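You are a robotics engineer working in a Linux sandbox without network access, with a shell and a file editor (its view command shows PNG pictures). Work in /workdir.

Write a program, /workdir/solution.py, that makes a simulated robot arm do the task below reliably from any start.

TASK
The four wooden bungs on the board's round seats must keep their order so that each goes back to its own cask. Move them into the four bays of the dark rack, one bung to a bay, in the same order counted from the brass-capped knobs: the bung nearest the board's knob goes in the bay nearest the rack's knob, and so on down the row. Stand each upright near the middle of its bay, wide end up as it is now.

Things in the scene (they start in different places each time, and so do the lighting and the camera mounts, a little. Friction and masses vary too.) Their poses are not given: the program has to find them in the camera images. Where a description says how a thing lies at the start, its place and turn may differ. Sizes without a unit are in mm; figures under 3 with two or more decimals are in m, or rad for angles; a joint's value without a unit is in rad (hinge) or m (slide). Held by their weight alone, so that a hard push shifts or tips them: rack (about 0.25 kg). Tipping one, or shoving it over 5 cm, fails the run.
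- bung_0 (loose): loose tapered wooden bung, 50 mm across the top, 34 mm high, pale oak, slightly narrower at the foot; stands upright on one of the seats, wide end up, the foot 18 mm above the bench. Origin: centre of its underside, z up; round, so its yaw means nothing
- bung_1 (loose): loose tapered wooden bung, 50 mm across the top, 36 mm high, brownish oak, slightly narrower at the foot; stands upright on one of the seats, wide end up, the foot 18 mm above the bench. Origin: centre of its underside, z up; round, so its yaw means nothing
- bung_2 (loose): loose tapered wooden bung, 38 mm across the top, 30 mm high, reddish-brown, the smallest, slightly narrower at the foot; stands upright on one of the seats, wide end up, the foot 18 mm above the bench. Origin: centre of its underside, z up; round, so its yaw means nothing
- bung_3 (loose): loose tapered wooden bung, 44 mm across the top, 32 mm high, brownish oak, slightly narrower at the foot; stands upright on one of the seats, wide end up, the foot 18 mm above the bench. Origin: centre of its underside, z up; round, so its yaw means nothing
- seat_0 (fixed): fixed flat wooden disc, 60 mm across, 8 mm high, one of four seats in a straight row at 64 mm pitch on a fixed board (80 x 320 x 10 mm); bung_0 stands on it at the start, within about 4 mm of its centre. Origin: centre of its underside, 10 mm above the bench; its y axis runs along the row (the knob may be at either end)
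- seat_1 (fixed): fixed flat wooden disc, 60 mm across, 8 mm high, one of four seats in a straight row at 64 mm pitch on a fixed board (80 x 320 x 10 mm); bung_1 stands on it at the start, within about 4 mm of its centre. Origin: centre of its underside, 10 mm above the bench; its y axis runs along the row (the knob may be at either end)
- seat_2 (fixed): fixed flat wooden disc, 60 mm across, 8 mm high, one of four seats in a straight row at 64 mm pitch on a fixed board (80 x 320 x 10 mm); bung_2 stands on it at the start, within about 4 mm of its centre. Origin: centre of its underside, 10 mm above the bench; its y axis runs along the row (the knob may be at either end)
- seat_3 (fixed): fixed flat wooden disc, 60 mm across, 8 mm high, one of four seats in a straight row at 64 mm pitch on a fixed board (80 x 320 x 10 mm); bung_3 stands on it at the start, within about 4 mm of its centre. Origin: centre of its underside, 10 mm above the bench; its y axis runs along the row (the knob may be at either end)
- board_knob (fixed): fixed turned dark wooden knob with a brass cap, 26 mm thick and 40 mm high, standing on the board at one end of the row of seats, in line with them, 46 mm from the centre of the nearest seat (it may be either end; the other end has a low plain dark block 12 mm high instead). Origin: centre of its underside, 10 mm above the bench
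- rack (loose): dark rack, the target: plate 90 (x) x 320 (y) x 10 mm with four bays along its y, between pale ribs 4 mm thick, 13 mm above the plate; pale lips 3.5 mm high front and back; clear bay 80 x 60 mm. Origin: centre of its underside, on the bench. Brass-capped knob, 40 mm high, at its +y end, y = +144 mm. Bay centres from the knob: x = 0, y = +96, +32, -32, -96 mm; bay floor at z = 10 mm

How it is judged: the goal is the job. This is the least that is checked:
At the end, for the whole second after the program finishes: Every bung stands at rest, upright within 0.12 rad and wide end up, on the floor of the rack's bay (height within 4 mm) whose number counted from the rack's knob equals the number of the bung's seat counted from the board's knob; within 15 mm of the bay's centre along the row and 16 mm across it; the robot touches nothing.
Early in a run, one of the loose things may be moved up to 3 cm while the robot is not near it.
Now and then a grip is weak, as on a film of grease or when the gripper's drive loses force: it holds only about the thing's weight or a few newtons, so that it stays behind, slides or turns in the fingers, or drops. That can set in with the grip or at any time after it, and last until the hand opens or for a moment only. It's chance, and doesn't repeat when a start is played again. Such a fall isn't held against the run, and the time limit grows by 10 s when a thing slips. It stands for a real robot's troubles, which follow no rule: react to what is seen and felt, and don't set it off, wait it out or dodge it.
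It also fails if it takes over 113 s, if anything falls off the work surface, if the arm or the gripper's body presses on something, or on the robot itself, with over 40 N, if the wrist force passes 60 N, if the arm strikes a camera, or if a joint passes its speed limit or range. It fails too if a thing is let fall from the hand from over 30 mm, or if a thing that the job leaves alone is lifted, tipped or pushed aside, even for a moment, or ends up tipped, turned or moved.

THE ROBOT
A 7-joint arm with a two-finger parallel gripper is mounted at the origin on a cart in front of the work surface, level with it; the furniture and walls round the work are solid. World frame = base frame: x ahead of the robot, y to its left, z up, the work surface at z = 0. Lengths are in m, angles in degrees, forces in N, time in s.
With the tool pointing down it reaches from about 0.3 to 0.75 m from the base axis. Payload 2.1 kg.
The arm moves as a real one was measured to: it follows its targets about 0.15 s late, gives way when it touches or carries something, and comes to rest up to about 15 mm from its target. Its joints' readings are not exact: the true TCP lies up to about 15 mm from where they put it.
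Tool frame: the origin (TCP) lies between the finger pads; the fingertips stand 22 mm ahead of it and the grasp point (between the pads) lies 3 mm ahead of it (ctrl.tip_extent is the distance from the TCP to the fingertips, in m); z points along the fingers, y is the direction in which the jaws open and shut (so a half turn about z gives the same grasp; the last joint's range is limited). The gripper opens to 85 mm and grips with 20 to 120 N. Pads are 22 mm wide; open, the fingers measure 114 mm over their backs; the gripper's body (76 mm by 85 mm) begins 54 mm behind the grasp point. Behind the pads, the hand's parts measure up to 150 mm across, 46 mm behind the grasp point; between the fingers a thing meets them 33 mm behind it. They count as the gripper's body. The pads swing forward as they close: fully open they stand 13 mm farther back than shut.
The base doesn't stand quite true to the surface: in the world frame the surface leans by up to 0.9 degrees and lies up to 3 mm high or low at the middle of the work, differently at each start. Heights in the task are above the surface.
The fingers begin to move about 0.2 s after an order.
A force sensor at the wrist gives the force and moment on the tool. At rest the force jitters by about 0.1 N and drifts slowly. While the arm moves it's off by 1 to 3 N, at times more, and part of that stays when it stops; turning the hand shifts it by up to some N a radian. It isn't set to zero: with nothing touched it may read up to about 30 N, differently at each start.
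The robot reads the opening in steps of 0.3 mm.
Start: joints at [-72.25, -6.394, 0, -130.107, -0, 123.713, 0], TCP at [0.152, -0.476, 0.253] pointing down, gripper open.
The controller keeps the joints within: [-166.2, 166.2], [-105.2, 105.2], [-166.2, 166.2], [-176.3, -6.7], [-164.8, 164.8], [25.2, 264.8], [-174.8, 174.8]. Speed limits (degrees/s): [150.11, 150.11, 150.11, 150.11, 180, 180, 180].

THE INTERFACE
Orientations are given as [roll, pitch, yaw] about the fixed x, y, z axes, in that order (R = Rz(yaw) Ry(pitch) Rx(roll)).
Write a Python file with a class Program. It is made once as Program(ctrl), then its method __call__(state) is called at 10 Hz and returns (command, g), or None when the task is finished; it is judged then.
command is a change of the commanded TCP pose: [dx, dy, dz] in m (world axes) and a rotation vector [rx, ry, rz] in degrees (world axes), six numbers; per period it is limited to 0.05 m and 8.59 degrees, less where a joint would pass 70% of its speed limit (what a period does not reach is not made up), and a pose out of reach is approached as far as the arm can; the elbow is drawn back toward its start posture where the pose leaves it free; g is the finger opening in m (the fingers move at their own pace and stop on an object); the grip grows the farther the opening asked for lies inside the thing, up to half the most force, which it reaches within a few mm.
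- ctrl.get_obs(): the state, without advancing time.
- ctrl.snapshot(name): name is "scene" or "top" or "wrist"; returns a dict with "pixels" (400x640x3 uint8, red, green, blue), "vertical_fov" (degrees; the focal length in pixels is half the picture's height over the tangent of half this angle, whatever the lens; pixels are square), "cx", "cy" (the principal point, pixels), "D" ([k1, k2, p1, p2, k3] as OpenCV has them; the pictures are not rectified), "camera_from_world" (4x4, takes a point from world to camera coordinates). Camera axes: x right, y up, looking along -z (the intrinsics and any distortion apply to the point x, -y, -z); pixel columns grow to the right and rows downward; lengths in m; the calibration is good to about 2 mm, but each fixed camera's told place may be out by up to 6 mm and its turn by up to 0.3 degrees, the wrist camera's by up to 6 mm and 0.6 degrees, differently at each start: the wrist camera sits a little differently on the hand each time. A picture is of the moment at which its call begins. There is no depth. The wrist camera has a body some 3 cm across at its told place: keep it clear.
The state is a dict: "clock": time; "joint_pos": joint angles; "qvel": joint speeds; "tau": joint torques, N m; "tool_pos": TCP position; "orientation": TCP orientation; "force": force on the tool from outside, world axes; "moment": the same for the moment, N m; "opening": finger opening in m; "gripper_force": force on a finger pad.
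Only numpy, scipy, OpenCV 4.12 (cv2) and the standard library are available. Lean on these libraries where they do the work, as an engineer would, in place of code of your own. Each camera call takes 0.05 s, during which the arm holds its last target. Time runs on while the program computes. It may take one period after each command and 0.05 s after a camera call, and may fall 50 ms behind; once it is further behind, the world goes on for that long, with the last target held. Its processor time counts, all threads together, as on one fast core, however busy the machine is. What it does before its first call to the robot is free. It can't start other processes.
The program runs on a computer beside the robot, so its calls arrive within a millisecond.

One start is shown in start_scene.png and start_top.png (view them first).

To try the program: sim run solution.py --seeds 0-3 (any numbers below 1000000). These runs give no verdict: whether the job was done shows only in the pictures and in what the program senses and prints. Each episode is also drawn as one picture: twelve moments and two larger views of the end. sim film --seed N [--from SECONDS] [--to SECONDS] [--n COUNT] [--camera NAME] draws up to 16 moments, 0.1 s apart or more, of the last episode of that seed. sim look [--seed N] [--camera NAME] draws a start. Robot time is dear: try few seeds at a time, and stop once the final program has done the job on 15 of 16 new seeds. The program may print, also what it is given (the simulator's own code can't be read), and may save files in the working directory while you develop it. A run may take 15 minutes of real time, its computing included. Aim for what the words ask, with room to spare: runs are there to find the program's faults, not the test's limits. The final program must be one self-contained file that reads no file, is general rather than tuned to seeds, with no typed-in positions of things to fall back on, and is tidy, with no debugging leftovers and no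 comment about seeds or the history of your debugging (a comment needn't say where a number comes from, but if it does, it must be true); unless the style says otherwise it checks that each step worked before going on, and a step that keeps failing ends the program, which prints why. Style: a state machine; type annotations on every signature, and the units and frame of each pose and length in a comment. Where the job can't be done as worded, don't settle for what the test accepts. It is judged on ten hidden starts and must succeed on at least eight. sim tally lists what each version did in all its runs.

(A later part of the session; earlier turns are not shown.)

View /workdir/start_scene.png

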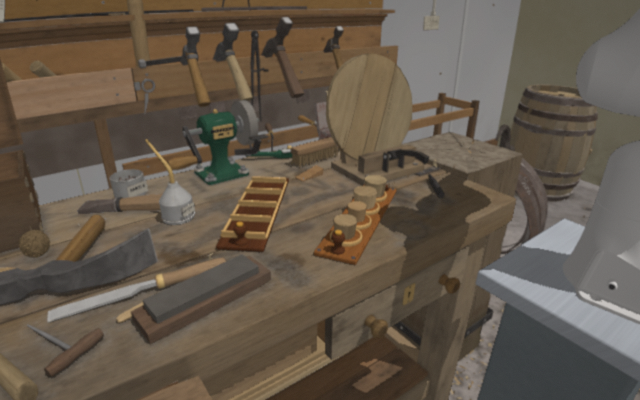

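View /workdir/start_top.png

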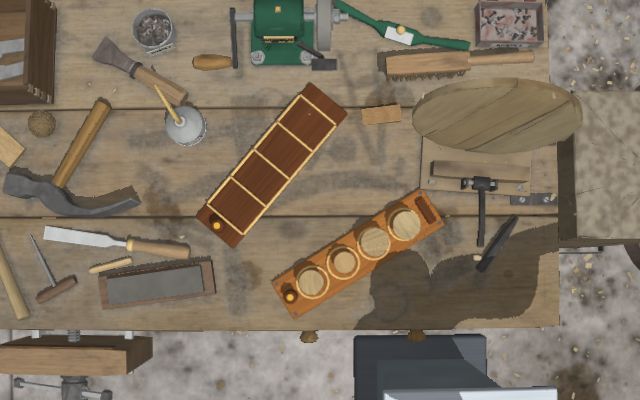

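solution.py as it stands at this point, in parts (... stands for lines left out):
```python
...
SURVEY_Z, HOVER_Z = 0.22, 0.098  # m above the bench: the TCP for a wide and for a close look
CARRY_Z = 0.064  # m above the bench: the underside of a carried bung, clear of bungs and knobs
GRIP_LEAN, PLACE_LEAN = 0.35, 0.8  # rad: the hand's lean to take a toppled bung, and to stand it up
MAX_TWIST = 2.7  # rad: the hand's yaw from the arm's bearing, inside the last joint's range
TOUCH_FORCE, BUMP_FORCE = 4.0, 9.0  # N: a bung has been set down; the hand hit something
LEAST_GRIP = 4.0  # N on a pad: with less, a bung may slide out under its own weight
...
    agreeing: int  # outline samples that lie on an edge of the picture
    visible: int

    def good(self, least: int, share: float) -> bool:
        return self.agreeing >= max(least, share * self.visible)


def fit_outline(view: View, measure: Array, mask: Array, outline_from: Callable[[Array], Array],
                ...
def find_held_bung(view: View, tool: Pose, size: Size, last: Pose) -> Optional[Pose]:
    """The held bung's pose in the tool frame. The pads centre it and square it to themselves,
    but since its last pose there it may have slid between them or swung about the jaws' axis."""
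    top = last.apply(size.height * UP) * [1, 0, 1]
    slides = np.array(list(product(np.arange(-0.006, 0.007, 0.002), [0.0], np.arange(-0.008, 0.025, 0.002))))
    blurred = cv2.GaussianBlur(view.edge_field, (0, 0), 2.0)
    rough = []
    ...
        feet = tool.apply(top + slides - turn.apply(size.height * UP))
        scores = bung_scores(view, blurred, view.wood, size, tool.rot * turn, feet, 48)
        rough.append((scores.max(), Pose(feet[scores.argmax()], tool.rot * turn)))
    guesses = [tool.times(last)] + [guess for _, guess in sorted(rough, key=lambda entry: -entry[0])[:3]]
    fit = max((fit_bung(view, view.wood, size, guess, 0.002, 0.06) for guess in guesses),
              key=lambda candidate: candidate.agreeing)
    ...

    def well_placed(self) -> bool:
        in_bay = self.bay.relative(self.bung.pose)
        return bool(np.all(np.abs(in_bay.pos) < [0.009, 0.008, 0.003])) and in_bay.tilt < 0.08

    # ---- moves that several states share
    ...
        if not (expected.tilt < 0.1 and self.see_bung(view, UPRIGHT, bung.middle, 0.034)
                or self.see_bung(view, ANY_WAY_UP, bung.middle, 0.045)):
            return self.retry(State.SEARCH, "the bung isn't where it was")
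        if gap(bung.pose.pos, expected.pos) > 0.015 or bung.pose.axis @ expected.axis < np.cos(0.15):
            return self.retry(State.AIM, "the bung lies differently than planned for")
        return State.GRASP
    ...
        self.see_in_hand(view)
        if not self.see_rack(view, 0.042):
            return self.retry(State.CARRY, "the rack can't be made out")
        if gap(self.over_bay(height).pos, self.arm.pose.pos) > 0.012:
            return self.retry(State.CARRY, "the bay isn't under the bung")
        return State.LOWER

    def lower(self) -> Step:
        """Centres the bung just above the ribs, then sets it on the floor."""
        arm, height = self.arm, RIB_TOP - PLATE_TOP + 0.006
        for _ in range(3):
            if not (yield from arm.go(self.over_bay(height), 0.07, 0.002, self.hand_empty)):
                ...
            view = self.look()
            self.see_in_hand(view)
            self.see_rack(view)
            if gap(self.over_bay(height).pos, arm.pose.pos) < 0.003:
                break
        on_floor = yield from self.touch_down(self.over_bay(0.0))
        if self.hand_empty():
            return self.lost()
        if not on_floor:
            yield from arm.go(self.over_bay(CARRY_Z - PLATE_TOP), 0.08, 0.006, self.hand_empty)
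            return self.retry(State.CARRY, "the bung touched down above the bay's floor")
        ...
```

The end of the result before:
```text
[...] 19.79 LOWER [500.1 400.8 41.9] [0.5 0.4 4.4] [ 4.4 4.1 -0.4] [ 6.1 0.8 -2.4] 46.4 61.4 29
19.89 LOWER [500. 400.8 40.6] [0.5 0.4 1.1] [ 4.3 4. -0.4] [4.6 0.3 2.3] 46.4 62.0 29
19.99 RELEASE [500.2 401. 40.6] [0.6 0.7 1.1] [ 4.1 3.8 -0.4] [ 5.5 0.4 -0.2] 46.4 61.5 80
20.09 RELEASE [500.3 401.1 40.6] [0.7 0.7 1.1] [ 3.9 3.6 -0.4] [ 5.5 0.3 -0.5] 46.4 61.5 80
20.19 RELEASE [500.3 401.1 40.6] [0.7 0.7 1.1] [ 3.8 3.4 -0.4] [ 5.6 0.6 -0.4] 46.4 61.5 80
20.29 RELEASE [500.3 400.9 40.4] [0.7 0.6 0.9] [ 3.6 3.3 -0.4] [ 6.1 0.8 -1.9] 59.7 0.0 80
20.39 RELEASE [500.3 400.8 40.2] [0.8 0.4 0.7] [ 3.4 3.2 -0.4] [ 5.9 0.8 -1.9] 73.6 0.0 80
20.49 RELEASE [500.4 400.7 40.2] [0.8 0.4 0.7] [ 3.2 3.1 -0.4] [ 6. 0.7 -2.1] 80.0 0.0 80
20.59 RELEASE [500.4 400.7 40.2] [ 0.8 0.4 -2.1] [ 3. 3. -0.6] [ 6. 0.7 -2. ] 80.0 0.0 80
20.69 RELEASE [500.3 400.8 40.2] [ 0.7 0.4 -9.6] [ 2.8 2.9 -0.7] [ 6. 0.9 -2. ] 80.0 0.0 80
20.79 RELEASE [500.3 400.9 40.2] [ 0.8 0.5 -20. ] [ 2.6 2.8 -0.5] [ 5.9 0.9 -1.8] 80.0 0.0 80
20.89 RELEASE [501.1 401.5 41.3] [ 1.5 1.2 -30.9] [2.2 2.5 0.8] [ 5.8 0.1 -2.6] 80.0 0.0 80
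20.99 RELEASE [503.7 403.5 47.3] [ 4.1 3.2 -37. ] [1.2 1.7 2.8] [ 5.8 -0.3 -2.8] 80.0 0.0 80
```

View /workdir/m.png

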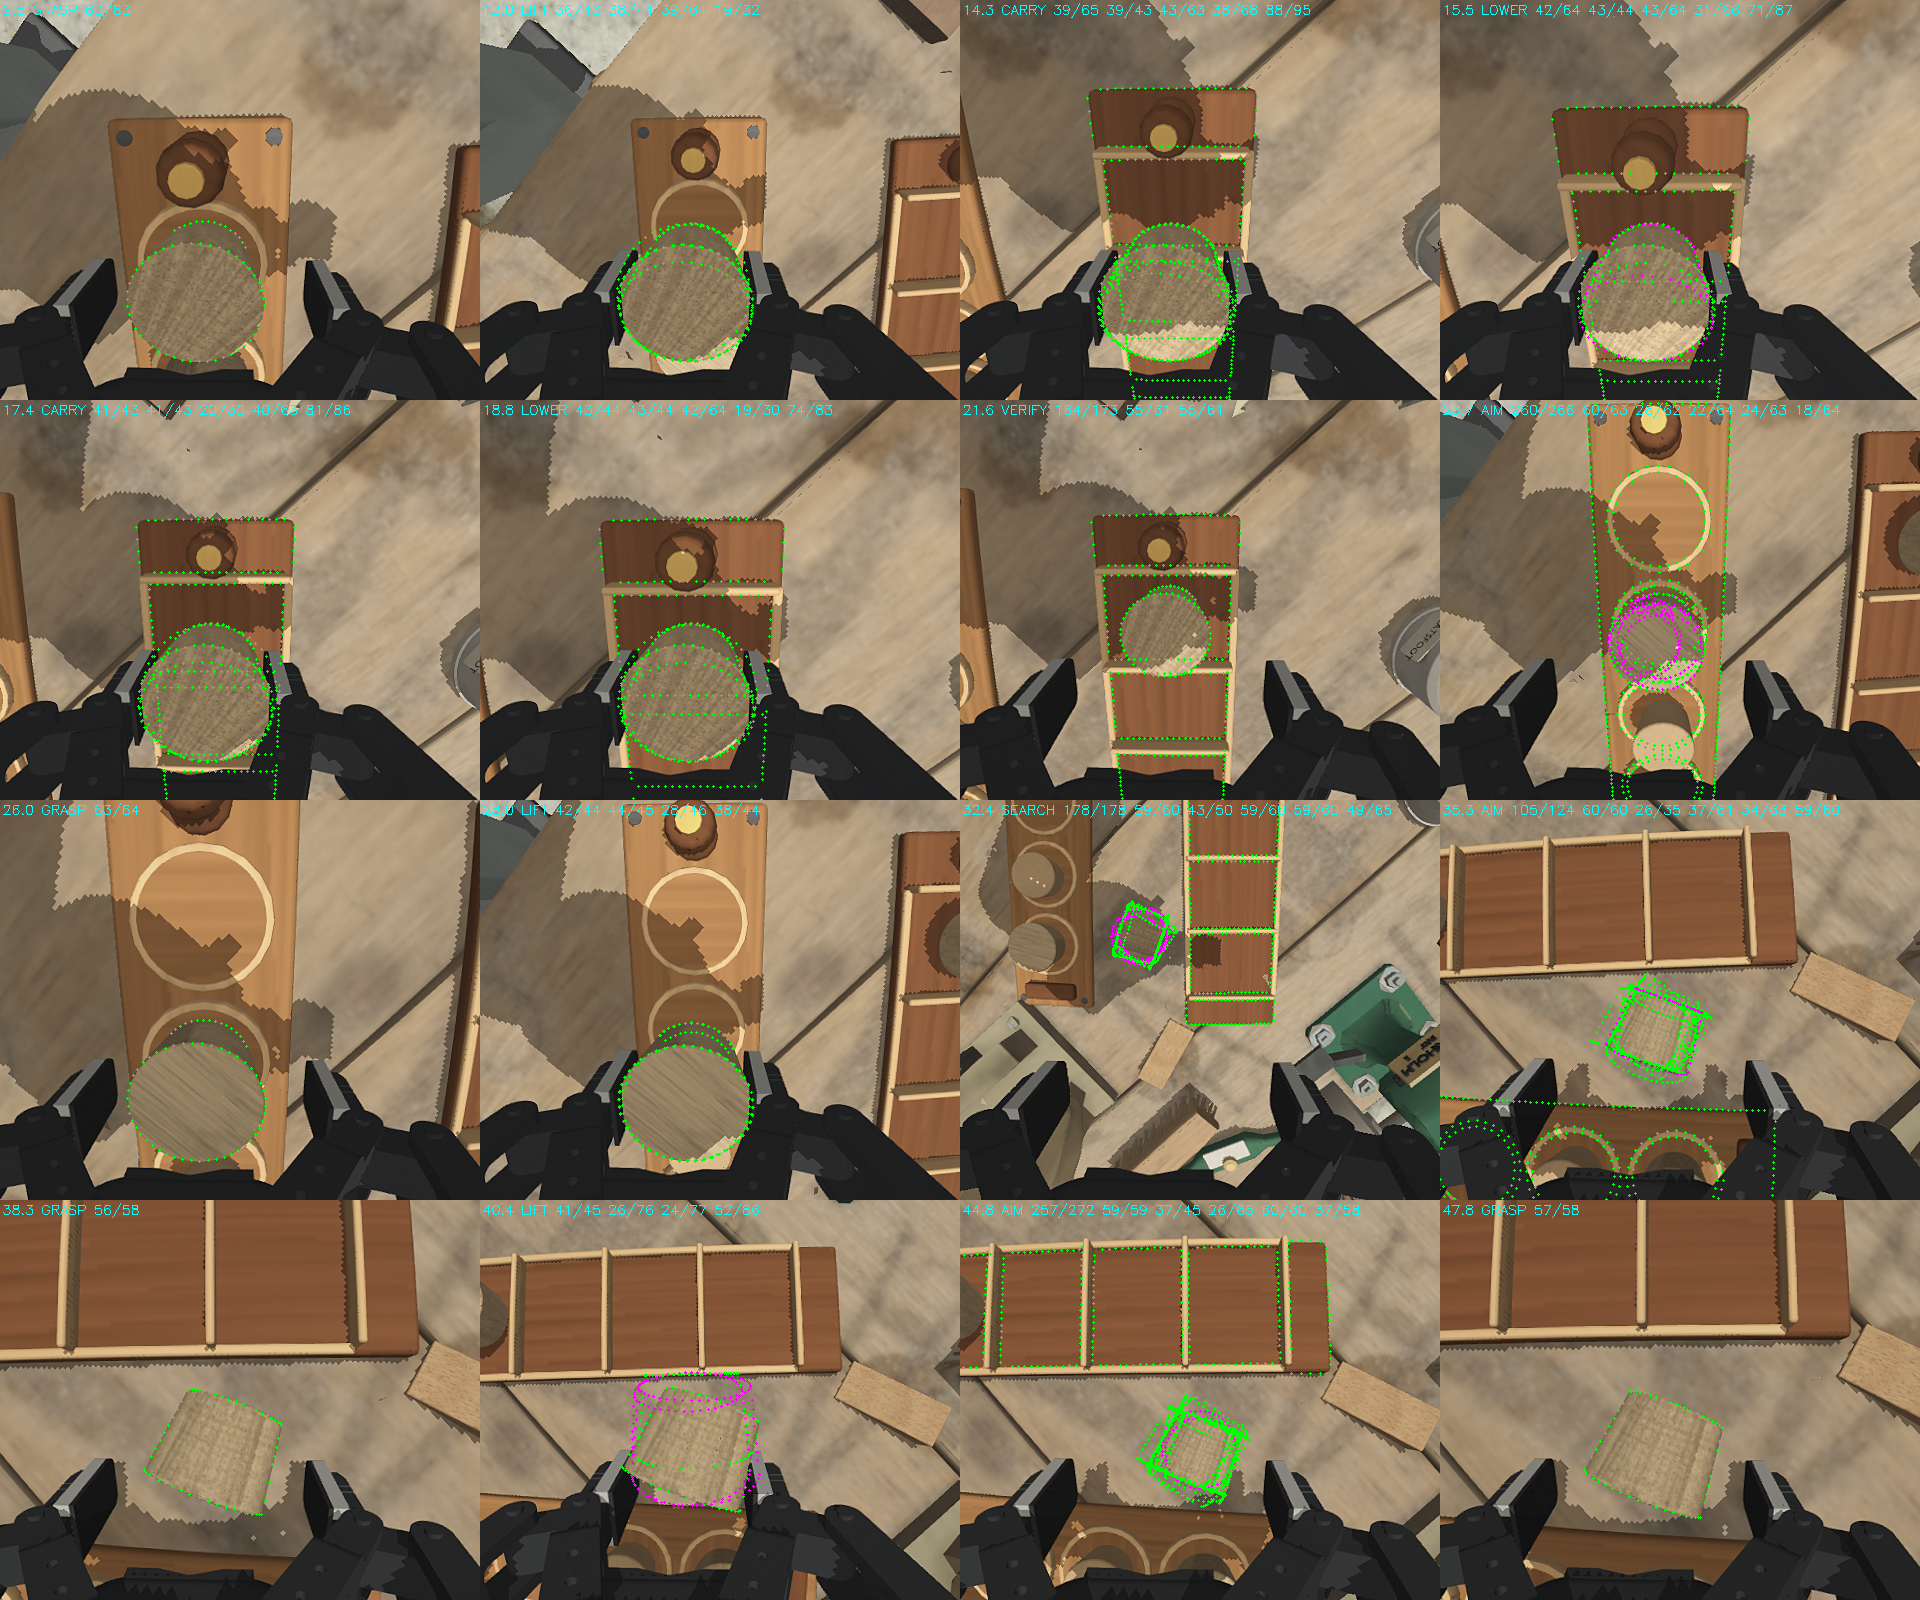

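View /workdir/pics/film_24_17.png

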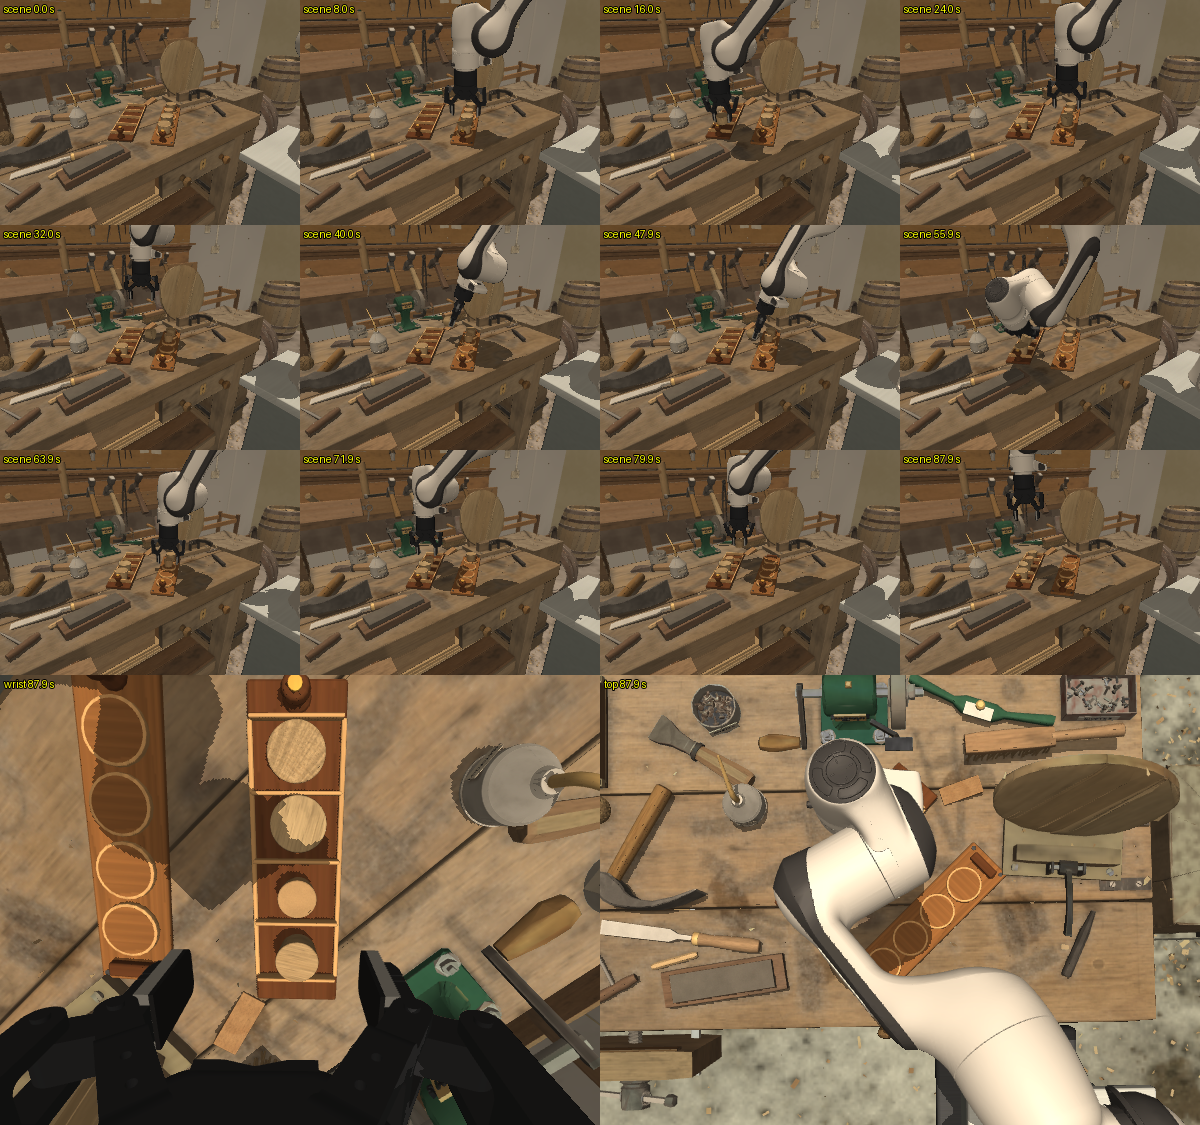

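```bash
cd /workdir; mv dev/r_* dev/drops; python3 - <<'E'
s=open('solution.py').read()
def rep(a,b,n=1):
    global s
    assert s.count(a)==n,(a,s.count(a)); s=s.replace(a,b)
def between(a,b,new):
    global s
    i=s.index(a); j=s.index(b,i); s=s[:i]+new+s[j:]
rep('''    def good(self, least: int, share: float) -> bool:
        return self.agreeing >= max(least, share * self.visible)
''','''    @property
    def share(self) -> float:
        return self.agreeing / max(self.visible, 1)

    def good(self, least: int, share: float) -> bool:
        return self.agreeing >= least and self.share >= share
''')
rep("    top = last.apply(size.height * UP) * [1, 0, 1]\n","""    unmoved = fit_bung(view, view.wood, size, tool.times(last), 0.002, 0.02)
    if unmoved.good(24, 0.8):
        return tool.relative(unmoved.pose)
    top = last.apply(size.height * UP) * [1, 0, 1]
""")
between("    guesses = [tool.times(last)]","\n\n# ------",'''    fits = [fit_bung(view, view.wood, size, guess, 0.002, 0.06)
            for _, guess in sorted(rough, key=lambda entry: -entry[0])[:3]]
    moved = max(fits, key=lambda fit: fit.share)
    if moved.good(24, max(0.7, unmoved.share + 0.1)):
        return tool.relative(moved.pose)
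    return tool.relative(unmoved.pose) if unmoved.good(24, 0.6) else None
''')
rep("MAX_TWIST = 2.7","MAX_TWIST = 2.85")
rep("[0.009, 0.008, 0.003]","[0.009, 0.008, 0.0035]")
rep('''        if gap(self.over_bay(height).pos, self.arm.pose.pos) > 0.012:
''','''        goal = self.over_bay(height)
        if gap(goal.pos, self.arm.pose.pos) > 0.012 or abs(goal.lean - self.arm.reference.lean) > 0.2:
''')
rep("RIB_TOP - PLATE_TOP + 0.006","RIB_TOP - PLATE_TOP + 0.008")
between("            if gap(self.over_bay(height).pos, arm.pose.pos) < 0.003","        if self.hand_empty():\n            return self.lost()\n        if not on_floor",'''            floor = self.holding_at(self.bay.pos, arm.reference.yaw, arm.reference.lean)
            if gap(floor.pos, arm.pose.pos) < 0.003 and abs(self.over_bay(height).lean - floor.lean) < 0.2:
                break
        on_floor = yield from self.touch_down(floor)
''')
rep('''        if gap(bung.pose.pos, expected.pos) > 0.015''','''        if self.well_placed():
            bung.placed = True
            return self.next_bung()
        if gap(bung.pose.pos, expected.pos) > 0.015''')
open('solution.py','w').write(s)
E
cat solution.py
```

```bash
cd /workdir; cat > dev/t11.py <<'E'
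import pickle,glob,sys,time; sys.path.insert(0,'.')
import solution as S
from solution import *
st,d=pickle.load(open('dev/p1.pkl','rb'))
mf=S.match_fixture; sc=[]
def m(*a): r=mf(*a); sc.append(round(r[1],3)); return r
S.match_fixture=m
for f in sorted(glob.glob('dev/tops/*'),key=lambda s:int(s[14:-4])):
    sh=dict(d['top']); sh['pixels']=cv2.imread(f)[...,::-1].copy(); v=View(sh); sc.clear()
    print(f[9:],[p and (p.pos[:2].round(3).tolist(),round(np.degrees(p.yaw))%360) for p in (find_fixture(v,True),find_fixture(v,False))],sc)
E
python3 dev/t11.py
```

```text
"""Moves four bungs from the board's seats to the rack's bays, keeping their order.

The top camera finds the board, the rack and their knobs.  The wrist camera, calibrated
on the fingertips, then measures each bung and bay just before the hand goes there.
A bung that slips out is searched for, picked up again and, if it has toppled, stood up
by leaning the hand over the rack to set it down.

Units: m, rad, s and N unless a comment says otherwise; px are picture pixels.
Frames:
  world    the robot's base frame as the joint readings give it, z up
  tool     origin at the TCP, z along the fingers, y along the jaws' travel
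  fixture  board or rack: origin at the centre of the underside, +y toward the knob
  bung     origin at the centre of the foot, z toward the wide end
  camera   OpenCV's: x right, y down, z ahead
"""
from __future__ import annotations

from collections import Counter, deque
from dataclasses import dataclass, replace
from enum import Enum, auto
from functools import cached_property
from itertools import product
from typing import Any, Callable, Generator, Iterable, Optional, Sequence

import cv2
import numpy as np
from scipy.optimize import least_squares
from scipy.spatial.transform import Rotation

Array = np.ndarray
Command = tuple[Array, float]  # TCP step (m and degrees, world), finger opening (m)

# The things: lengths in m, fixture frame.
ROW_Y = (0.096, 0.032, -0.032, -0.096)  # seats and bays, counted from the knob
RIB_Y = (0.128, 0.064, 0.0, -0.064, -0.128)
KNOB_Y, KNOB_RADIUS, KNOB_TOP = 0.143, 0.013, 0.050
HALF_LENGTH, BOARD_HALF_WIDTH, RACK_HALF_WIDTH, BAY_HALF_WIDTH = 0.160, 0.040, 0.045, 0.040
PLATE_TOP, LIP_TOP, SEAT_TOP, BLOCK_TOP, RIB_TOP = 0.010, 0.0135, 0.018, 0.022, 0.023
SEAT_RADIUS, RING_RADIUS = 0.030, 0.0262  # outer and inner edge of a seat's pale ring
TAPER = 0.82  # a bung's foot radius over its top radius

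# The hand: lengths in m, tool frame.
OPEN = 0.085
TIP_SHUT = 0.022  # z of the fingertips when shut
PAD_HALF_WIDTH, FINGER_THICKNESS = 0.011, 0.0145
LINK, LINK_OFFSET = 0.0575, 0.0055  # the link that a pad swings on, and its y when shut

# The motions.
PERIOD, LAG = 0.1, 0.245  # s: control period; delay from a target to its reading
TRANSIT_RADIUS, TRANSIT_Z = 0.42, 0.32  # m, world: the TCP's swing round the base
SURVEY_Z, HOVER_Z = 0.22, 0.098  # m above the bench: the TCP for a wide and for a close look
CARRY_Z = 0.064  # m above the bench: the underside of a carried bung, clear of bungs and knobs
GRIP_LEAN, PLACE_LEAN = 0.35, 0.8  # rad: the hand's lean to take a toppled bung, and to stand it up
MAX_TWIST = 2.85  # rad: the hand's yaw from the arm's bearing, inside the last joint's range
TOUCH_FORCE, BUMP_FORCE = 4.0, 9.0  # N: a bung has been set down; the hand hit something
LEAST_GRIP = 4.0  # N on a pad: with less, a bung may slide out under its own weight
MAX_TRIES = 5  # failures of one step on one bung that end the program

# The pictures. Shadows hardly change ratios of colours: redness is log(red / green), warmth
# is log(red / blue), and tint, which tells the bungs from the bench, is warmth less twice redness.
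PALE, RED = 0.2, 0.45  # redness of the bungs and bench at most; of the rack
MAP_STEP = 0.003  # m per cell of a bird's-eye map
UP = np.array([0.0, 0.0, 1.0])


# ---------------------------------------------------------------- geometry

@dataclass(frozen=True)
class Pose:
    """Place (m) and turn of a frame in its parent: the world unless said otherwise."""
    pos: Array
    rot: Rotation

    def apply(self, points: Sequence[float] | Array) -> Array:
        """Points (m) from this frame to the parent."""
        return self.rot.apply(points) + self.pos

    def local(self, points: Array) -> Array:
        """Points (m) from the parent to this frame."""
        return self.rot.apply(points - self.pos, inverse=True)

    def times(self, child: Pose) -> Pose:
        return Pose(self.apply(child.pos), self.rot * child.rot)

    def relative(self, other: Pose) -> Pose:
        """The other pose in this frame."""
        return Pose(self.local(other.pos), self.rot.inv() * other.rot)

    def nudged(self, step: Array) -> Pose:
        """Moved by a shift (m) and a rotation vector (rad), both in the parent's axes."""
        return Pose(self.pos + step[:3], Rotation.from_rotvec(step[3:]) * self.rot)

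    def step_to(self, other: Pose) -> Array:
        """The step for which `nudged` gives the other pose."""
        return np.r_[other.pos - self.pos, (other.rot * self.rot.inv()).as_rotvec()]

    @property
    def axis(self) -> Array:
        return self.rot.apply(UP)

    @property
    def tilt(self) -> float:
        """The angle (rad) between this frame's z and the parent's."""
        return float(np.arccos(np.clip(self.axis[2], -1.0, 1.0)))

    @property
    def yaw(self) -> float:
        x_axis = self.rot.apply([1.0, 0.0, 0.0])
        return float(np.arctan2(x_axis[1], x_axis[0]))


@dataclass(frozen=True)
class Hand:
    """A target for the TCP: its place (m, world), the yaw of the tool's x (rad, not wrapped),
    and how far the hand leans from the vertical toward that x (rad)."""
    pos: Array
    yaw: float
    lean: float = 0.0

    @property
    def pose(self) -> Pose:
        return Pose(self.pos, Rotation.from_euler("xyz", [np.pi, self.lean, self.yaw]))

    def at_height(self, z: float) -> Hand:
        return replace(self, pos=np.r_[self.pos[:2], z])

    def toward(self, other: Hand, share: float) -> Hand:
        return Hand(self.pos + share * (other.pos - self.pos), self.yaw + share * (other.yaw - self.yaw),
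                    self.lean + share * (other.lean - self.lean))


@dataclass(frozen=True)
class Size:
    """A bung's top radius and height, m."""
    radius: float
    height: float

    def rims(self, count: int = 48) -> Array:
        """Points (m, bung frame) round the top and round the foot: (2, count, 3)."""
        return np.array([self.radius * compass(count) + self.height * UP,
                         TAPER * self.radius * compass(count)])


SIZES = (Size(0.025, 0.035), Size(0.022, 0.032), Size(0.019, 0.030))  # the first covers 34 and 36 mm


@dataclass
class Bung:
    """What is known of one bung; its pose is in the world frame."""
    size: Size
    pose: Pose
    handled: bool = False  # it has been gripped, so its size is certain
    placed: bool = False

    @property
    def middle(self) -> Array:
        """m, world."""
        return self.pose.apply(self.size.height / 2 * UP)

    @property
    def held_point(self) -> Array:
        """m, world: between the pads, which meet the top rim, or the side if it is upside down."""
        return self.pose.apply(self.size.height * UP) if self.pose.tilt < 2.0 else self.middle

    @property
    def rim_points(self) -> Array:
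        """m, world: (n, 3)."""
        return self.pose.apply(self.size.rims().reshape(-1, 3))


def compass(count: int) -> Array:
    """Evenly spread unit vectors in the xy plane."""
    angle = np.linspace(0, 2 * np.pi, count, endpoint=False)
    return np.c_[np.cos(angle), np.sin(angle), np.zeros(count)]


def plane_grid(centre: Array, half: float, step: float, z: float) -> Array:
    """A square grid of points (m) about centre, at height z."""
    ticks = np.arange(-round(half / step), round(half / step) + 1) * step
    x, y = np.meshgrid(centre[0] + ticks, centre[1] + ticks, indexing="ij")
    return np.dstack([x, y, np.full_like(x, z)])


def gap(a: Array, b: Array) -> float:
    """The horizontal distance (m) between two points."""
    return float(np.linalg.norm((a - b)[:2]))


def level(pos: Sequence[float] | Array, yaw: float = 0.0) -> Pose:
    """An upright frame at pos (m, world), turned by yaw (rad)."""
    return Pose(np.array(pos, float), Rotation.from_rotvec(yaw * UP))


def nearest_half_turn(yaw: float, reference: float) -> float:
    return reference + (yaw - reference + np.pi / 2) % np.pi - np.pi / 2


def tip_z(opening: float) -> float:
    """z of the fingertips (m, tool frame) at an opening (m)."""
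    return float(TIP_SHUT - np.sqrt(LINK**2 - LINK_OFFSET**2)
                 + np.sqrt(LINK**2 - (opening / 2 - LINK_OFFSET)**2))


UPRIGHT = [Rotation.identity()]
ANY_WAY_UP = [Rotation.from_rotvec(tilt * about)  # upright, propped, on its side, upside down
              for tilt, count in ((0.0, 1), (0.35, 8), (0.8, 12), (1.15, 16), (1.45, 24), (1.8, 16),
                                  (2.7, 8), (np.pi, 1))
              for about in compass(count)]


class Terrain:
    """Heights (m, world) of the bench, board, rack and the given bungs around a spot."""
    HALF, STEP = 0.18, 0.002  # m: half the map's side, and its cell

    def __init__(self, spot: Array, board: Pose, rack: Pose, bungs: Iterable[Bung]) -> None:
        self.corner = spot[:2] - self.HALF
        cells = plane_grid(spot, self.HALF, self.STEP, 0.0)
        points = cells.reshape(-1, 3)
        nearest = min(board, rack, key=lambda fixture: gap(fixture.pos, spot))
        heights = -nearest.local(points)[:, 2]
        for fixture in (board, rack):
            x, y, z = fixture.local(points).T
            across, knob = np.abs(x), np.hypot(x, y - KNOB_Y) < KNOB_RADIUS
            if fixture is rack:
                plate = (across < RACK_HALF_WIDTH) & (np.abs(y) < HALF_LENGTH)
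                parts = [(knob, KNOB_TOP), (np.abs(y[:, None] - RIB_Y).min(axis=1) < 0.002, RIB_TOP),
                         (across > BAY_HALF_WIDTH, LIP_TOP)]
            else:
                plate = (across < BOARD_HALF_WIDTH) & (np.abs(y) < HALF_LENGTH)
                parts = [(knob, KNOB_TOP), (np.abs(y + KNOB_Y) < 0.008, BLOCK_TOP),
                         (np.hypot(x, np.abs(y[:, None] - ROW_Y).min(axis=1)) < SEAT_RADIUS, SEAT_TOP)]
            heights = np.where(plate, np.select(*zip(*parts), PLATE_TOP) - z, heights)
        for bung in bungs:
            under = np.linalg.norm((points - bung.middle)[:, :2], axis=1) < bung.size.radius
            heights[under] = bung.rim_points[:, 2].max()
        self.map = heights.reshape(cells.shape[:2])

    def height(self, points: Array) -> Array:
        """The height under each of the points (m, world)."""
        cell = np.clip(np.rint((points[..., :2] - self.corner) / self.STEP).astype(int), 0, len(self.map) - 1)
        return self.map[cell[..., 0], cell[..., 1]]


# ---------------------------------------------------------------- outlines
# An outline is an (n, 3, 3) array in the thing's own frame: for each sample a point (m),
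# the edge's tangent, and a direction toward the side where the picture's measure rises.
# It depends on the eye, the camera's place (m) in that frame.

def line(start: Sequence[float], end: Sequence[float], side: Sequence[float],
         spacing: float = 0.004) -> Array:
    span = np.subtract(end, start)
    length = np.linalg.norm(span)
    points = np.linspace(start, end, max(2, int(length / spacing)))
    return np.stack(np.broadcast_arrays(points, span / length, side), axis=1)


def circle(centre: Sequence[float], radius: float, side: int, count: int) -> Array:
    out = compass(count)
    return np.stack([centre + radius * out, np.cross(UP, out), side * out], axis=1)


def wall(eye: Array, start: tuple[float, float], end: tuple[float, float],
         out: tuple[float, float], heights: tuple[float, float], side: int) -> Array:
    """A wall facing `out` shows its foot to an eye in front of it, else its top."""
    z = heights[0] if (eye[:2] - start) @ out > 0 else heights[1]
    return line((*start, z), (*end, z), (side * out[0], side * out[1], 0.0))


def rack_outline(eye: Array) -> Array:
    plate, rib, lip = (0.001, 0.009), (PLATE_TOP, RIB_TOP - 0.0005), (PLATE_TOP, LIP_TOP)
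    parts = []
    for s in (-1, 1):
        inner, outer, end = s * BAY_HALF_WIDTH, s * RACK_HALF_WIDTH, s * HALF_LENGTH
        parts += [wall(eye, (-0.036, y + s * 0.002), (0.036, y + s * 0.002), (0, s), rib, 1)
                  for y in RIB_Y]
        parts += [wall(eye, (inner, y - 0.024), (inner, y + 0.024), (-s, 0), lip, 1) for y in ROW_Y]
        parts += [wall(eye, (outer, y), (outer, y + 0.02), (s, 0), plate, -1) for y in (-0.156, 0.136)]
        parts.append(wall(eye, (-0.04, end), (0.04, end), (0, s), plate, -1))
    return np.vstack(parts)


def board_outline(eye: Array) -> Array:
    plate = (0.001, 0.009)
    parts = []
    for s in (-1, 1):
        edge, end = s * BOARD_HALF_WIDTH, s * HALF_LENGTH
        parts.append(wall(eye, (-0.035, end), (0.035, end), (0, s), plate, -1))
        parts.append(wall(eye, (edge, -0.155), (edge, 0.155), (s, 0), plate, -1))
    for y in ROW_Y:
        parts.append(circle((0.0, y, SEAT_TOP), SEAT_RADIUS, 1, 32))
        parts.append(circle((0.0, y, SEAT_TOP), RING_RADIUS, -1, 32))
    return np.vstack(parts)


def bung_edges(eyes: Array, size: Size, count: int) -> tuple[Array, Array]:
    """For each of n eyes (m, bung frame): which of `size.rims(count)` it sees, (n, 2, count),
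    and points (m, bung frame) up the two flanks of the silhouette, (n, 2, count / 6, 3)."""
    slope = (1 - TAPER) * size.radius / size.height
    radius_at_eye = TAPER * size.radius + slope * eyes[:, 2]
    side_seen = eyes @ compass(count).T > radius_at_eye[:, None]
    ends_seen = np.c_[eyes[:, 2] > size.height, eyes[:, 2] < 0]
    half_arc = np.arccos(np.clip(radius_at_eye / (np.hypot(eyes[:, 0], eyes[:, 1]) + 1e-9), -1, 1))
    angle = (np.arctan2(eyes[:, 1], eyes[:, 0])[:, None] + np.outer(half_arc, [-1, 1]))[..., None]
    z = np.linspace(0.15, 0.85, count // 6) * size.height
    radius = TAPER * size.radius + slope * z
    flanks = np.stack(np.broadcast_arrays(radius * np.cos(angle), radius * np.sin(angle), z), axis=-1)
    return side_seen[:, None] | ends_seen[..., None], flanks


def flanks_show(eyes: Array) -> Array:
    """Whether each eye (m, bung frame) sees the bung enough from the side to make out its flanks."""
    return np.hypot(eyes[..., 0], eyes[..., 1]) > 0.6 * np.abs(eyes[..., 2])


def bung_outline(eye: Array, size: Size) -> Array:
    seen, flanks = bung_edges(eye[None], size, 48)
    parts = [circle((0.0, 0.0, size.height), size.radius, 1, 48)[seen[0, 0]],
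             circle((0.0, 0.0, 0.0), TAPER * size.radius, 1, 48)[seen[0, 1]]]
    if flanks_show(eye):
        parts += [line(flank[0], flank[-1], flank[0] * [1, 1, 0], 0.003) for flank in flanks[0]]
    return np.vstack(parts)


def fingertip_outline(eye: Array) -> Array:
    """The tips of the open pads, tool frame; the same from every mount of the wrist camera."""
    z = tip_z(OPEN)
    parts = []
    for s in (-1, 1):
        y = s * OPEN / 2
        parts.append(line((-PAD_HALF_WIDTH, y + s * 0.001, z), (-PAD_HALF_WIDTH, y + s * 0.006, z),
                          (0.0, 0.0, 1.0), 0.0005))
        parts.append(line((-0.007, y, z), (0.007, y, z), (0.0, -s, 0.0), 0.0014))
    return np.vstack(parts)


# ---------------------------------------------------------------- vision

def sample(image: Array, pixels: Array) -> Array:
< truncated lines 339-868 >
...centre = held.pose.pos if held.pose.tilt < 0.35 else held.middle
        return Hand(spot - [*centre[:2], held.rim_points[:, 2].min()], yaw, lean)

    def over_bay(self, height: float) -> Hand:
        """The target with the held bung at a height (m) over its bay's floor, as upright as it can be."""
        pitch = np.arctan2(self.in_hand.axis[0], -self.in_hand.axis[2])  # rad, with the hand vertical
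        lean = np.clip(-pitch, -PLACE_LEAN, GRIP_LEAN) if abs(pitch) > 0.15 else 0.0
        return self.holding_at(self.bay.pos + height * UP, self.across(self.rack), lean)

    # ---- senses

    def look(self) -> View:
        """A wrist picture, with the arm's readings brought to the same moment."""
        self.arm.sense(self.ctrl.get_obs())
        return View(self.ctrl.snapshot("wrist"), self.mount_error)

    def see_rack(self, view: View, reach: float = 0.0) -> bool:
        """Measures the rack, within reach (m) of where it was; the placed bungs go with it."""
        rack = measure_fixture(view, True, self.rack, reach, self.bungs)
        if rack is not None:
            for bung in self.bungs:
                if bung.placed:
                    bung.pose = rack.times(self.rack.relative(bung.pose))
            self.rack = rack
        return rack is not None

    def see_board(self, view: View, reach: float = 0.0) -> bool:
        """Measures the board, within reach (m) of where it was; the waiting bungs go with it."""
        board = measure_fixture(view, False, self.board, reach, self.bungs)
        if board is not None:
            for bung in self.bungs:
                if not bung.placed:
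                    bung.pose = board.times(self.board.relative(bung.pose))
            self.board = board
        return board is not None

    def see_bung(self, view: View, turns: Sequence[Rotation], spot: Array, reach: float) -> bool:
        """Measures the present bung, if it rests within reach (m) of the spot (m, world)."""
        terrain = Terrain(spot, self.board, self.rack, self.others)
        sizes = SIZES if turns is UPRIGHT and not self.bung.handled else [self.bung.size]
        mask = view.wood_without(self.others)
        if turns is not UPRIGHT:
            mask *= view.coloured_like(self.tint)
        seen = find_bung(view, mask, terrain, sizes, turns, spot, reach)
        if seen is not None:
            self.bung.size, self.bung.pose = seen.size, seen.pose
        return seen is not None

    def see_in_hand(self, view: View) -> None:
        """Measures the held bung; if it can't be made out, it is taken to sit as it did."""
        self.in_hand = find_held_bung(view, self.arm.pose, self.bung.size, self.in_hand) or self.in_hand
        self.bung.pose = self.arm.pose.times(self.in_hand)

    def hand_empty(self) -> bool:
        """Whether the fingers have closed well past the bung's narrow end."""
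        return self.arm.opening < 2 * TAPER * self.bung.size.radius - 0.007

    def well_placed(self) -> bool:
        in_bay = self.bay.relative(self.bung.pose)
        return bool(np.all(np.abs(in_bay.pos) < [0.009, 0.008, 0.0035])) and in_bay.tilt < 0.08

    # ---- moves that several states share

    def touch_down(self, floor: Hand) -> Generator[Command, None, bool]:
        """Lowers the held bung until it bears on something; True if that is at the target's height."""
        arm = self.arm
        rest_force, z = arm.force[2], arm.reference.pos[2]
        while (arm.force[2] - rest_force < TOUCH_FORCE and not self.hand_empty()
               and arm.pose.pos[2] > floor.pos[2] - 0.002 and z > floor.pos[2] - 0.012):
            z -= 0.004 if z > floor.pos[2] + 0.006 else 0.0015
            yield arm.command(floor.at_height(z), trim_height=False)
        yield arm.command(floor.at_height(z + 0.002), trim_height=False)
        return bool(arm.pose.pos[2] < floor.pos[2] + 0.006)

    def let_go(self) -> Generator[Command, None, None]:
        """Opens the fingers and rises clear."""
        yield from self.arm.set_fingers(2 * self.bung.size.radius + 0.030)
        yield from self.arm.go(self.hover(self.arm.reference), 0.09, 0.008)

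    def lost(self) -> State:
        """Notes where the bung left the hand."""
        self.bung.pose = self.arm.pose.times(self.in_hand)
        return self.retry(State.SEARCH, "the bung slipped out of the fingers")

    # ---- states

    def locate(self) -> Step:
        """Finds the board and rack from above, and the wrist camera's place from the fingertips."""
        top = View(self.ctrl.snapshot("top"))
        board, rack = find_fixture(top, False), find_fixture(top, True)
        wrist, tool = self.look(), self.arm.pose
        tips = fit_outline(wrist, wrist.light + 2 * wrist.warmth, np.ones_like(wrist.wood), fingertip_outline,
                           tool, (0.006,) * 3 + (1e-5,) * 3, (24, 12, 5, 3, 3), 0.15)
        if board is None or rack is None or not tips.good(30, 0.0):
            yield from self.arm.go(replace(self.arm.reference, yaw=self.arm.reference.yaw + 0.3))
            return self.retry(State.LOCATE, "the board, the rack or the fingertips can't be made out")
        self.board, self.rack = board, rack
        self.mount_error = wrist.turn @ (tips.pose.pos - tool.pos)
        return State.APPROACH

    def approach(self) -> Step:
        """Swings round the base, high above the bench."""
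        start, goal = self.arm.reference, self.overview(self.rack.pos)
        bearing = np.mean([np.arctan2(hand.pos[1], hand.pos[0]) for hand in (start, goal)])
        halfway = level(np.zeros(3), bearing).apply([TRANSIT_RADIUS, 0.0, TRANSIT_Z])
        yield from self.arm.move(Hand(halfway, goal.yaw), 0.28)
        return State.SURVEY

    def survey(self) -> Step:
        """Measures the whole rack, then the whole board and its bungs."""
        yield from self.arm.go(self.overview(self.rack.pos), 0.28, 0.01)
        if not self.see_rack(self.look(), 0.06):
            return self.retry(State.SURVEY, "the rack isn't where the top camera saw it")
        yield from self.arm.go(self.overview(self.board.pos), 0.25, 0.01)
        view = self.look()
        if not self.see_board(view, 0.04):
            return self.retry(State.SURVEY, "the board isn't where the top camera saw it")
        terrain, bungs = Terrain(self.board.pos, self.board, self.rack, ()), []
        for y in ROW_Y:
            seat = self.board.apply([0.0, y, SEAT_TOP])
            bung = (find_bung(view, view.wood, terrain, SIZES, UPRIGHT, seat, 0.035)
                    or find_bung(view, view.wood, terrain, SIZES, ANY_WAY_UP, seat, 0.05))
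            if bung is None or any(gap(bung.middle, other.middle) < 0.03 for other in bungs):
                return self.retry(State.SURVEY, "a seat shows no bung")
            bungs.append(bung)
        self.bungs, self.tint = bungs, float(np.median([view.tint_of(bung) for bung in bungs]))
        return self.next_bung()

    def aim(self) -> Step:
        """Plans the grip, hovers over the bung and measures it."""
        bung = self.bung
        fixture = self.fixture_near(bung.middle)
        terrain = Terrain(bung.middle, self.board, self.rack, self.others)
        self.grip = plan_grip(bung, terrain, self.across(fixture), (self.board.pos + self.rack.pos) / 2)
        self.arm.fingers = self.grip.opening
        yield from self.arm.go(self.hover(self.grip.hand(bung)), 0.22, 0.005)
        view, expected = self.look(), bung.pose
        if fixture is self.board:
            self.see_board(view)
        else:
            self.see_rack(view)
        if not (expected.tilt < 0.1 and self.see_bung(view, UPRIGHT, bung.middle, 0.034)
                or self.see_bung(view, ANY_WAY_UP, bung.middle, 0.045)):
            return self.retry(State.SEARCH, "the bung isn't where it was")
        if self.well_placed():
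            bung.placed = True
            return self.next_bung()
        if gap(bung.pose.pos, expected.pos) > 0.015 or bung.pose.axis @ expected.axis < np.cos(0.15):
            return self.retry(State.AIM, "the bung lies differently than planned for")
        return State.GRASP

    def grasp(self) -> Step:
        """Goes down around the bung, centres on it and closes."""
        arm, bung, rest_force = self.arm, self.bung, self.arm.force

        def bumped() -> bool:
            return bool(np.linalg.norm(arm.force - rest_force) > BUMP_FORCE)

        arrived = yield from arm.go(self.grip.hand(bung), 0.06, 0.002, bumped)
        if arrived:
            view = self.look()
            fit = fit_bung(view, view.wood, bung.size, bung.pose, 0.002, 0.02)
            if fit.good(24, 0.6):
                bung.pose = fit.pose
            if gap(self.grip.hand(bung).pos, arm.pose.pos) > 0.003:
                arrived = yield from arm.go(self.grip.hand(bung), 0.06, 0.002, bumped)
        if not arrived:
            yield arm.command(arm.reference.at_height(arm.pose.pos[2] + 0.01), trim_height=False)
            yield from arm.go(self.hover(arm.reference), 0.09, 0.008)
            return self.retry(State.SEARCH, "the fingers met something on the way down")
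        self.picked_from, self.in_hand = bung.pose, arm.pose.relative(bung.pose)
        yield from arm.set_fingers(2 * TAPER * bung.size.radius - 0.012)
        if self.hand_empty() or arm.opening > 2 * bung.size.radius + 0.004:
            yield from self.let_go()
            return self.retry(State.SEARCH, "the fingers didn't close on the bung")
        bung.handled = True
        return State.LIFT

    def lift(self) -> Step:
        """Raises the bung and checks that it comes along without sliding."""
        arm, gripped = self.arm, self.in_hand
        rise = self.fixture_near(self.bung.middle).pos[2] + CARRY_Z - self.bung.rim_points[:, 2].min()
        rise += 0.015 * np.sin(self.picked_from.tilt / 2)  # m: room for turning it upright
        if not (yield from arm.go(arm.reference.at_height(arm.reference.pos[2] + rise), 0.06, 0.006,
                                  self.hand_empty)):
            return self.lost()
        self.see_in_hand(self.look())
        if arm.grip_force < LEAST_GRIP:
            return self.retry(State.PUT_BACK, "the grip is too weak to carry the bung")
        if self.in_hand.pos[2] - gripped.pos[2] > 0.008:
            return self.retry(State.PUT_BACK, "the bung has slid toward the fingertips")
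        return State.CARRY

    def put_back(self) -> Step:
        """Sets a poorly held bung down where it came from, for a fresh grip."""
        was = Bung(self.bung.size, self.picked_from)
        spot = np.r_[was.middle[:2], was.rim_points[:, 2].min()]
        floor = self.holding_at(spot, self.grip.yaw, self.grip.lean)
        yield from self.arm.go(floor.at_height(floor.pos[2] + 0.01), 0.07, 0.004, self.hand_empty)
        yield from self.touch_down(floor)
        yield from self.let_go()
        self.bung.pose = self.picked_from
        return State.AIM

    def carry(self) -> Step:
        """Brings the bung over its bay and measures the rack."""
        height = CARRY_Z - PLATE_TOP
        if not (yield from self.arm.go(self.over_bay(height), 0.16, 0.005, self.hand_empty)):
            return self.lost()
        view = self.look()
        self.see_in_hand(view)
        if not self.see_rack(view, 0.042):
            return self.retry(State.CARRY, "the rack can't be made out")
        goal = self.over_bay(height)
        if gap(goal.pos, self.arm.pose.pos) > 0.012 or abs(goal.lean - self.arm.reference.lean) > 0.2:
            return self.retry(State.CARRY, "the bay isn't under the bung")
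        return State.LOWER

    def lower(self) -> Step:
        """Centres the bung just above the ribs, then sets it on the floor."""
        arm, height = self.arm, RIB_TOP - PLATE_TOP + 0.008
        for _ in range(3):
            if not (yield from arm.go(self.over_bay(height), 0.07, 0.002, self.hand_empty)):
                return self.lost()
            view = self.look()
            self.see_in_hand(view)
            self.see_rack(view)
            floor = self.holding_at(self.bay.pos, arm.reference.yaw, arm.reference.lean)
            if gap(floor.pos, arm.pose.pos) < 0.003 and abs(self.over_bay(height).lean - floor.lean) < 0.2:
                break
        on_floor = yield from self.touch_down(floor)
        if self.hand_empty():
            return self.lost()
        if not on_floor:
            yield from arm.go(self.over_bay(CARRY_Z - PLATE_TOP), 0.08, 0.006, self.hand_empty)
            return self.retry(State.CARRY, "the bung touched down above the bay's floor")
        return State.RELEASE

    def release(self) -> Step:
        self.bung.pose = self.arm.pose.times(self.in_hand)
        yield from self.let_go()
        return State.VERIFY

    def verify(self) -> Step:
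        """Checks the bung that was just set down."""
        if self.arm.reference.lean:
            yield from self.arm.go(self.hover(Hand(self.bay.pos, self.across(self.rack))), 0.2, 0.008)
        view = self.look()
        self.see_rack(view)
        if not self.see_bung(view, UPRIGHT, self.bay.pos, 0.025):
            return self.retry(State.SEARCH, "the bung isn't upright in its bay")
        if not self.well_placed():
            return self.retry(State.AIM, "the bung isn't in the middle of its bay")
        self.bung.placed = True
        return self.next_bung()

    def search(self) -> Step:
        """Looks for the bung, lying any way up: around its last place, then along the rack and board."""
        arm = self.arm
        arm.fingers = OPEN
        yield from arm.move(self.hover(arm.reference), 0.09)
        ends = [fixture.apply([0.0, y, 0.0]) for fixture in (self.rack, self.board) for y in (-0.06, 0.14)]
        last = self.bung.middle
        for spot in [last, *sorted(ends, key=lambda end: gap(end, last))]:
            yield from arm.go(self.overview(spot), 0.22, 0.01)
            view = self.look()
            if self.fixture_near(spot) is self.rack:
                self.see_rack(view, 0.02)
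            else:
                self.see_board(view)
            centre = np.r_[arm.pose.apply([-0.03, 0.0, 0.0])[:2], self.bay.pos[2]]
            if self.see_bung(view, ANY_WAY_UP, centre, 0.15):
                self.bung.placed = self.well_placed()
                return self.next_bung()
        return self.retry(State.SEARCH, "the bung can't be found")

    def inspect(self) -> Step:
        """Checks the whole rack from above, with the hand clear of it."""
        yield from self.arm.go(self.overview(self.rack.pos), 0.2, 0.008)
        view = self.look()
        self.see_rack(view, 0.02)
        for self.index in range(len(self.bungs)):
            if not (self.see_bung(view, UPRIGHT, self.bay.pos, 0.025) and self.well_placed()):
                self.bung.placed = False
                return self.retry(State.SEARCH, "the bung no longer stands in the middle of its bay")
        print(f"{self.arm.clock:.1f} s: all four bungs stand in their bays")
        return State.DONE
```

```text
look_0.png [([0.543, 0.358], 48), ([0.384, 0.211], 30)] [0.193, 0.169]
look_1.png [([0.444, 0.295], 45), ([0.564, 0.361], 222)] [0.199, 0.192]
look_2.png [([0.492, 0.271], 40), ([0.39, 0.172], 35)] [0.191, 0.174]
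look_3.png [([0.381, 0.223], 40), ([0.489, 0.295], 225)] [0.199, 0.179]
look_4.png [([0.522, 0.307], 42), ([0.33, 0.253], 205)] [0.211, 0.197]
look_5.png [([0.393, 0.244], 40), ([0.531, 0.352], 25)] [0.198, 0.179]
look_6.png [([0.573, 0.346], 40), ([0.441, 0.265], 208)] [0.183, 0.148]
look_7.png [([0.426, 0.262], 50), ([0.531, 0.352], 222)] [0.201, 0.195]
look_8.png [([0.507, 0.295], 40), ([0.387, 0.253], 222)] [0.194, 0.196]
look_10.png [([0.426, 0.244], 50), ([0.555, 0.34], 227)] [0.188, 0.178]
look_11.png [([0.537, 0.355], 40), ([0.402, 0.256], 220)] [0.178, 0.189]
look_12.png [([0.525, 0.364], 38), ([0.405, 0.223], 208)] [0.191, 0.18]
look_13.png [([0.399, 0.253], 38), ([0.534, 0.331], 38)] [0.189, 0.167]
look_14.png [([0.429, 0.253], 38), ([0.534, 0.355], 42)] [0.199, 0.165]
look_15.png [([0.393, 0.208], 50), ([0.519, 0.361], 232)] [0.194, 0.18]
look_16.png [([0.426, 0.238], 48), ([0.534, 0.328], 218)] [0.208, 0.177]
look_17.png [([0.402, 0.151], 40), ([0.492, 0.244], 215)] [0.187, 0.191]
look_18.png [([0.537, 0.334], 48), ([0.423, 0.223], 45)] [0.181, 0.18]
look_19.png [([0.402, 0.214], 45), ([0.564, 0.343], 25)] [0.19, 0.162]
look_20.png [([0.444, 0.283], 45), ([0.546, 0.349], 227)] [0.174, 0.172]
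look_21.png [([0.543, 0.385], 50), ([0.423, 0.271], 212)] [0.179, 0.168]
look_22.png [([0.534, 0.385], 38), ([0.339, 0.232], 195)] [0.169, 0.183]
look_23.png [([0.369, 0.226], 50), ([0.498, 0.319], 42)] [0.2, 0.185]
look_24.png [([0.555, 0.385], 40), ([0.432, 0.271], 50)] [0.179, 0.187]
look_25.png [([0.408, 0.169], 38), ([0.555, 0.331], 45)] [0.207, 0.177]
look_26.png [([0.522, 0.334], 48), ([0.384, 0.232], 42)] [0.175, 0.151]
look_27.png [([0.546, 0.346], 40), ([0.444, 0.28], 35)] [0.188, 0.144]
look_28.png [([0.417, 0.25], 40), ([0.576, 0.364], 40)] [0.185, 0.171]
look_29.png [([0.531, 0.328], 53), ([0.429, 0.256], 220)] [0.21, 0.181]
look_30.png [([0.504, 0.313], 42), ([0.357, 0.241], 220)] [0.182, 0.183]
look_31.png [([0.582, 0.316], 38), ([0.432, 0.25], 235)] [0.184, 0.189]
look_32.png [([0.549, 0.388], 42), ([0.432, 0.208], 60)] [0.195, 0.176]
look_33.png [([0.372, 0.259], 48), ([0.546, 0.322], 218)] [0.206, 0.173]
```

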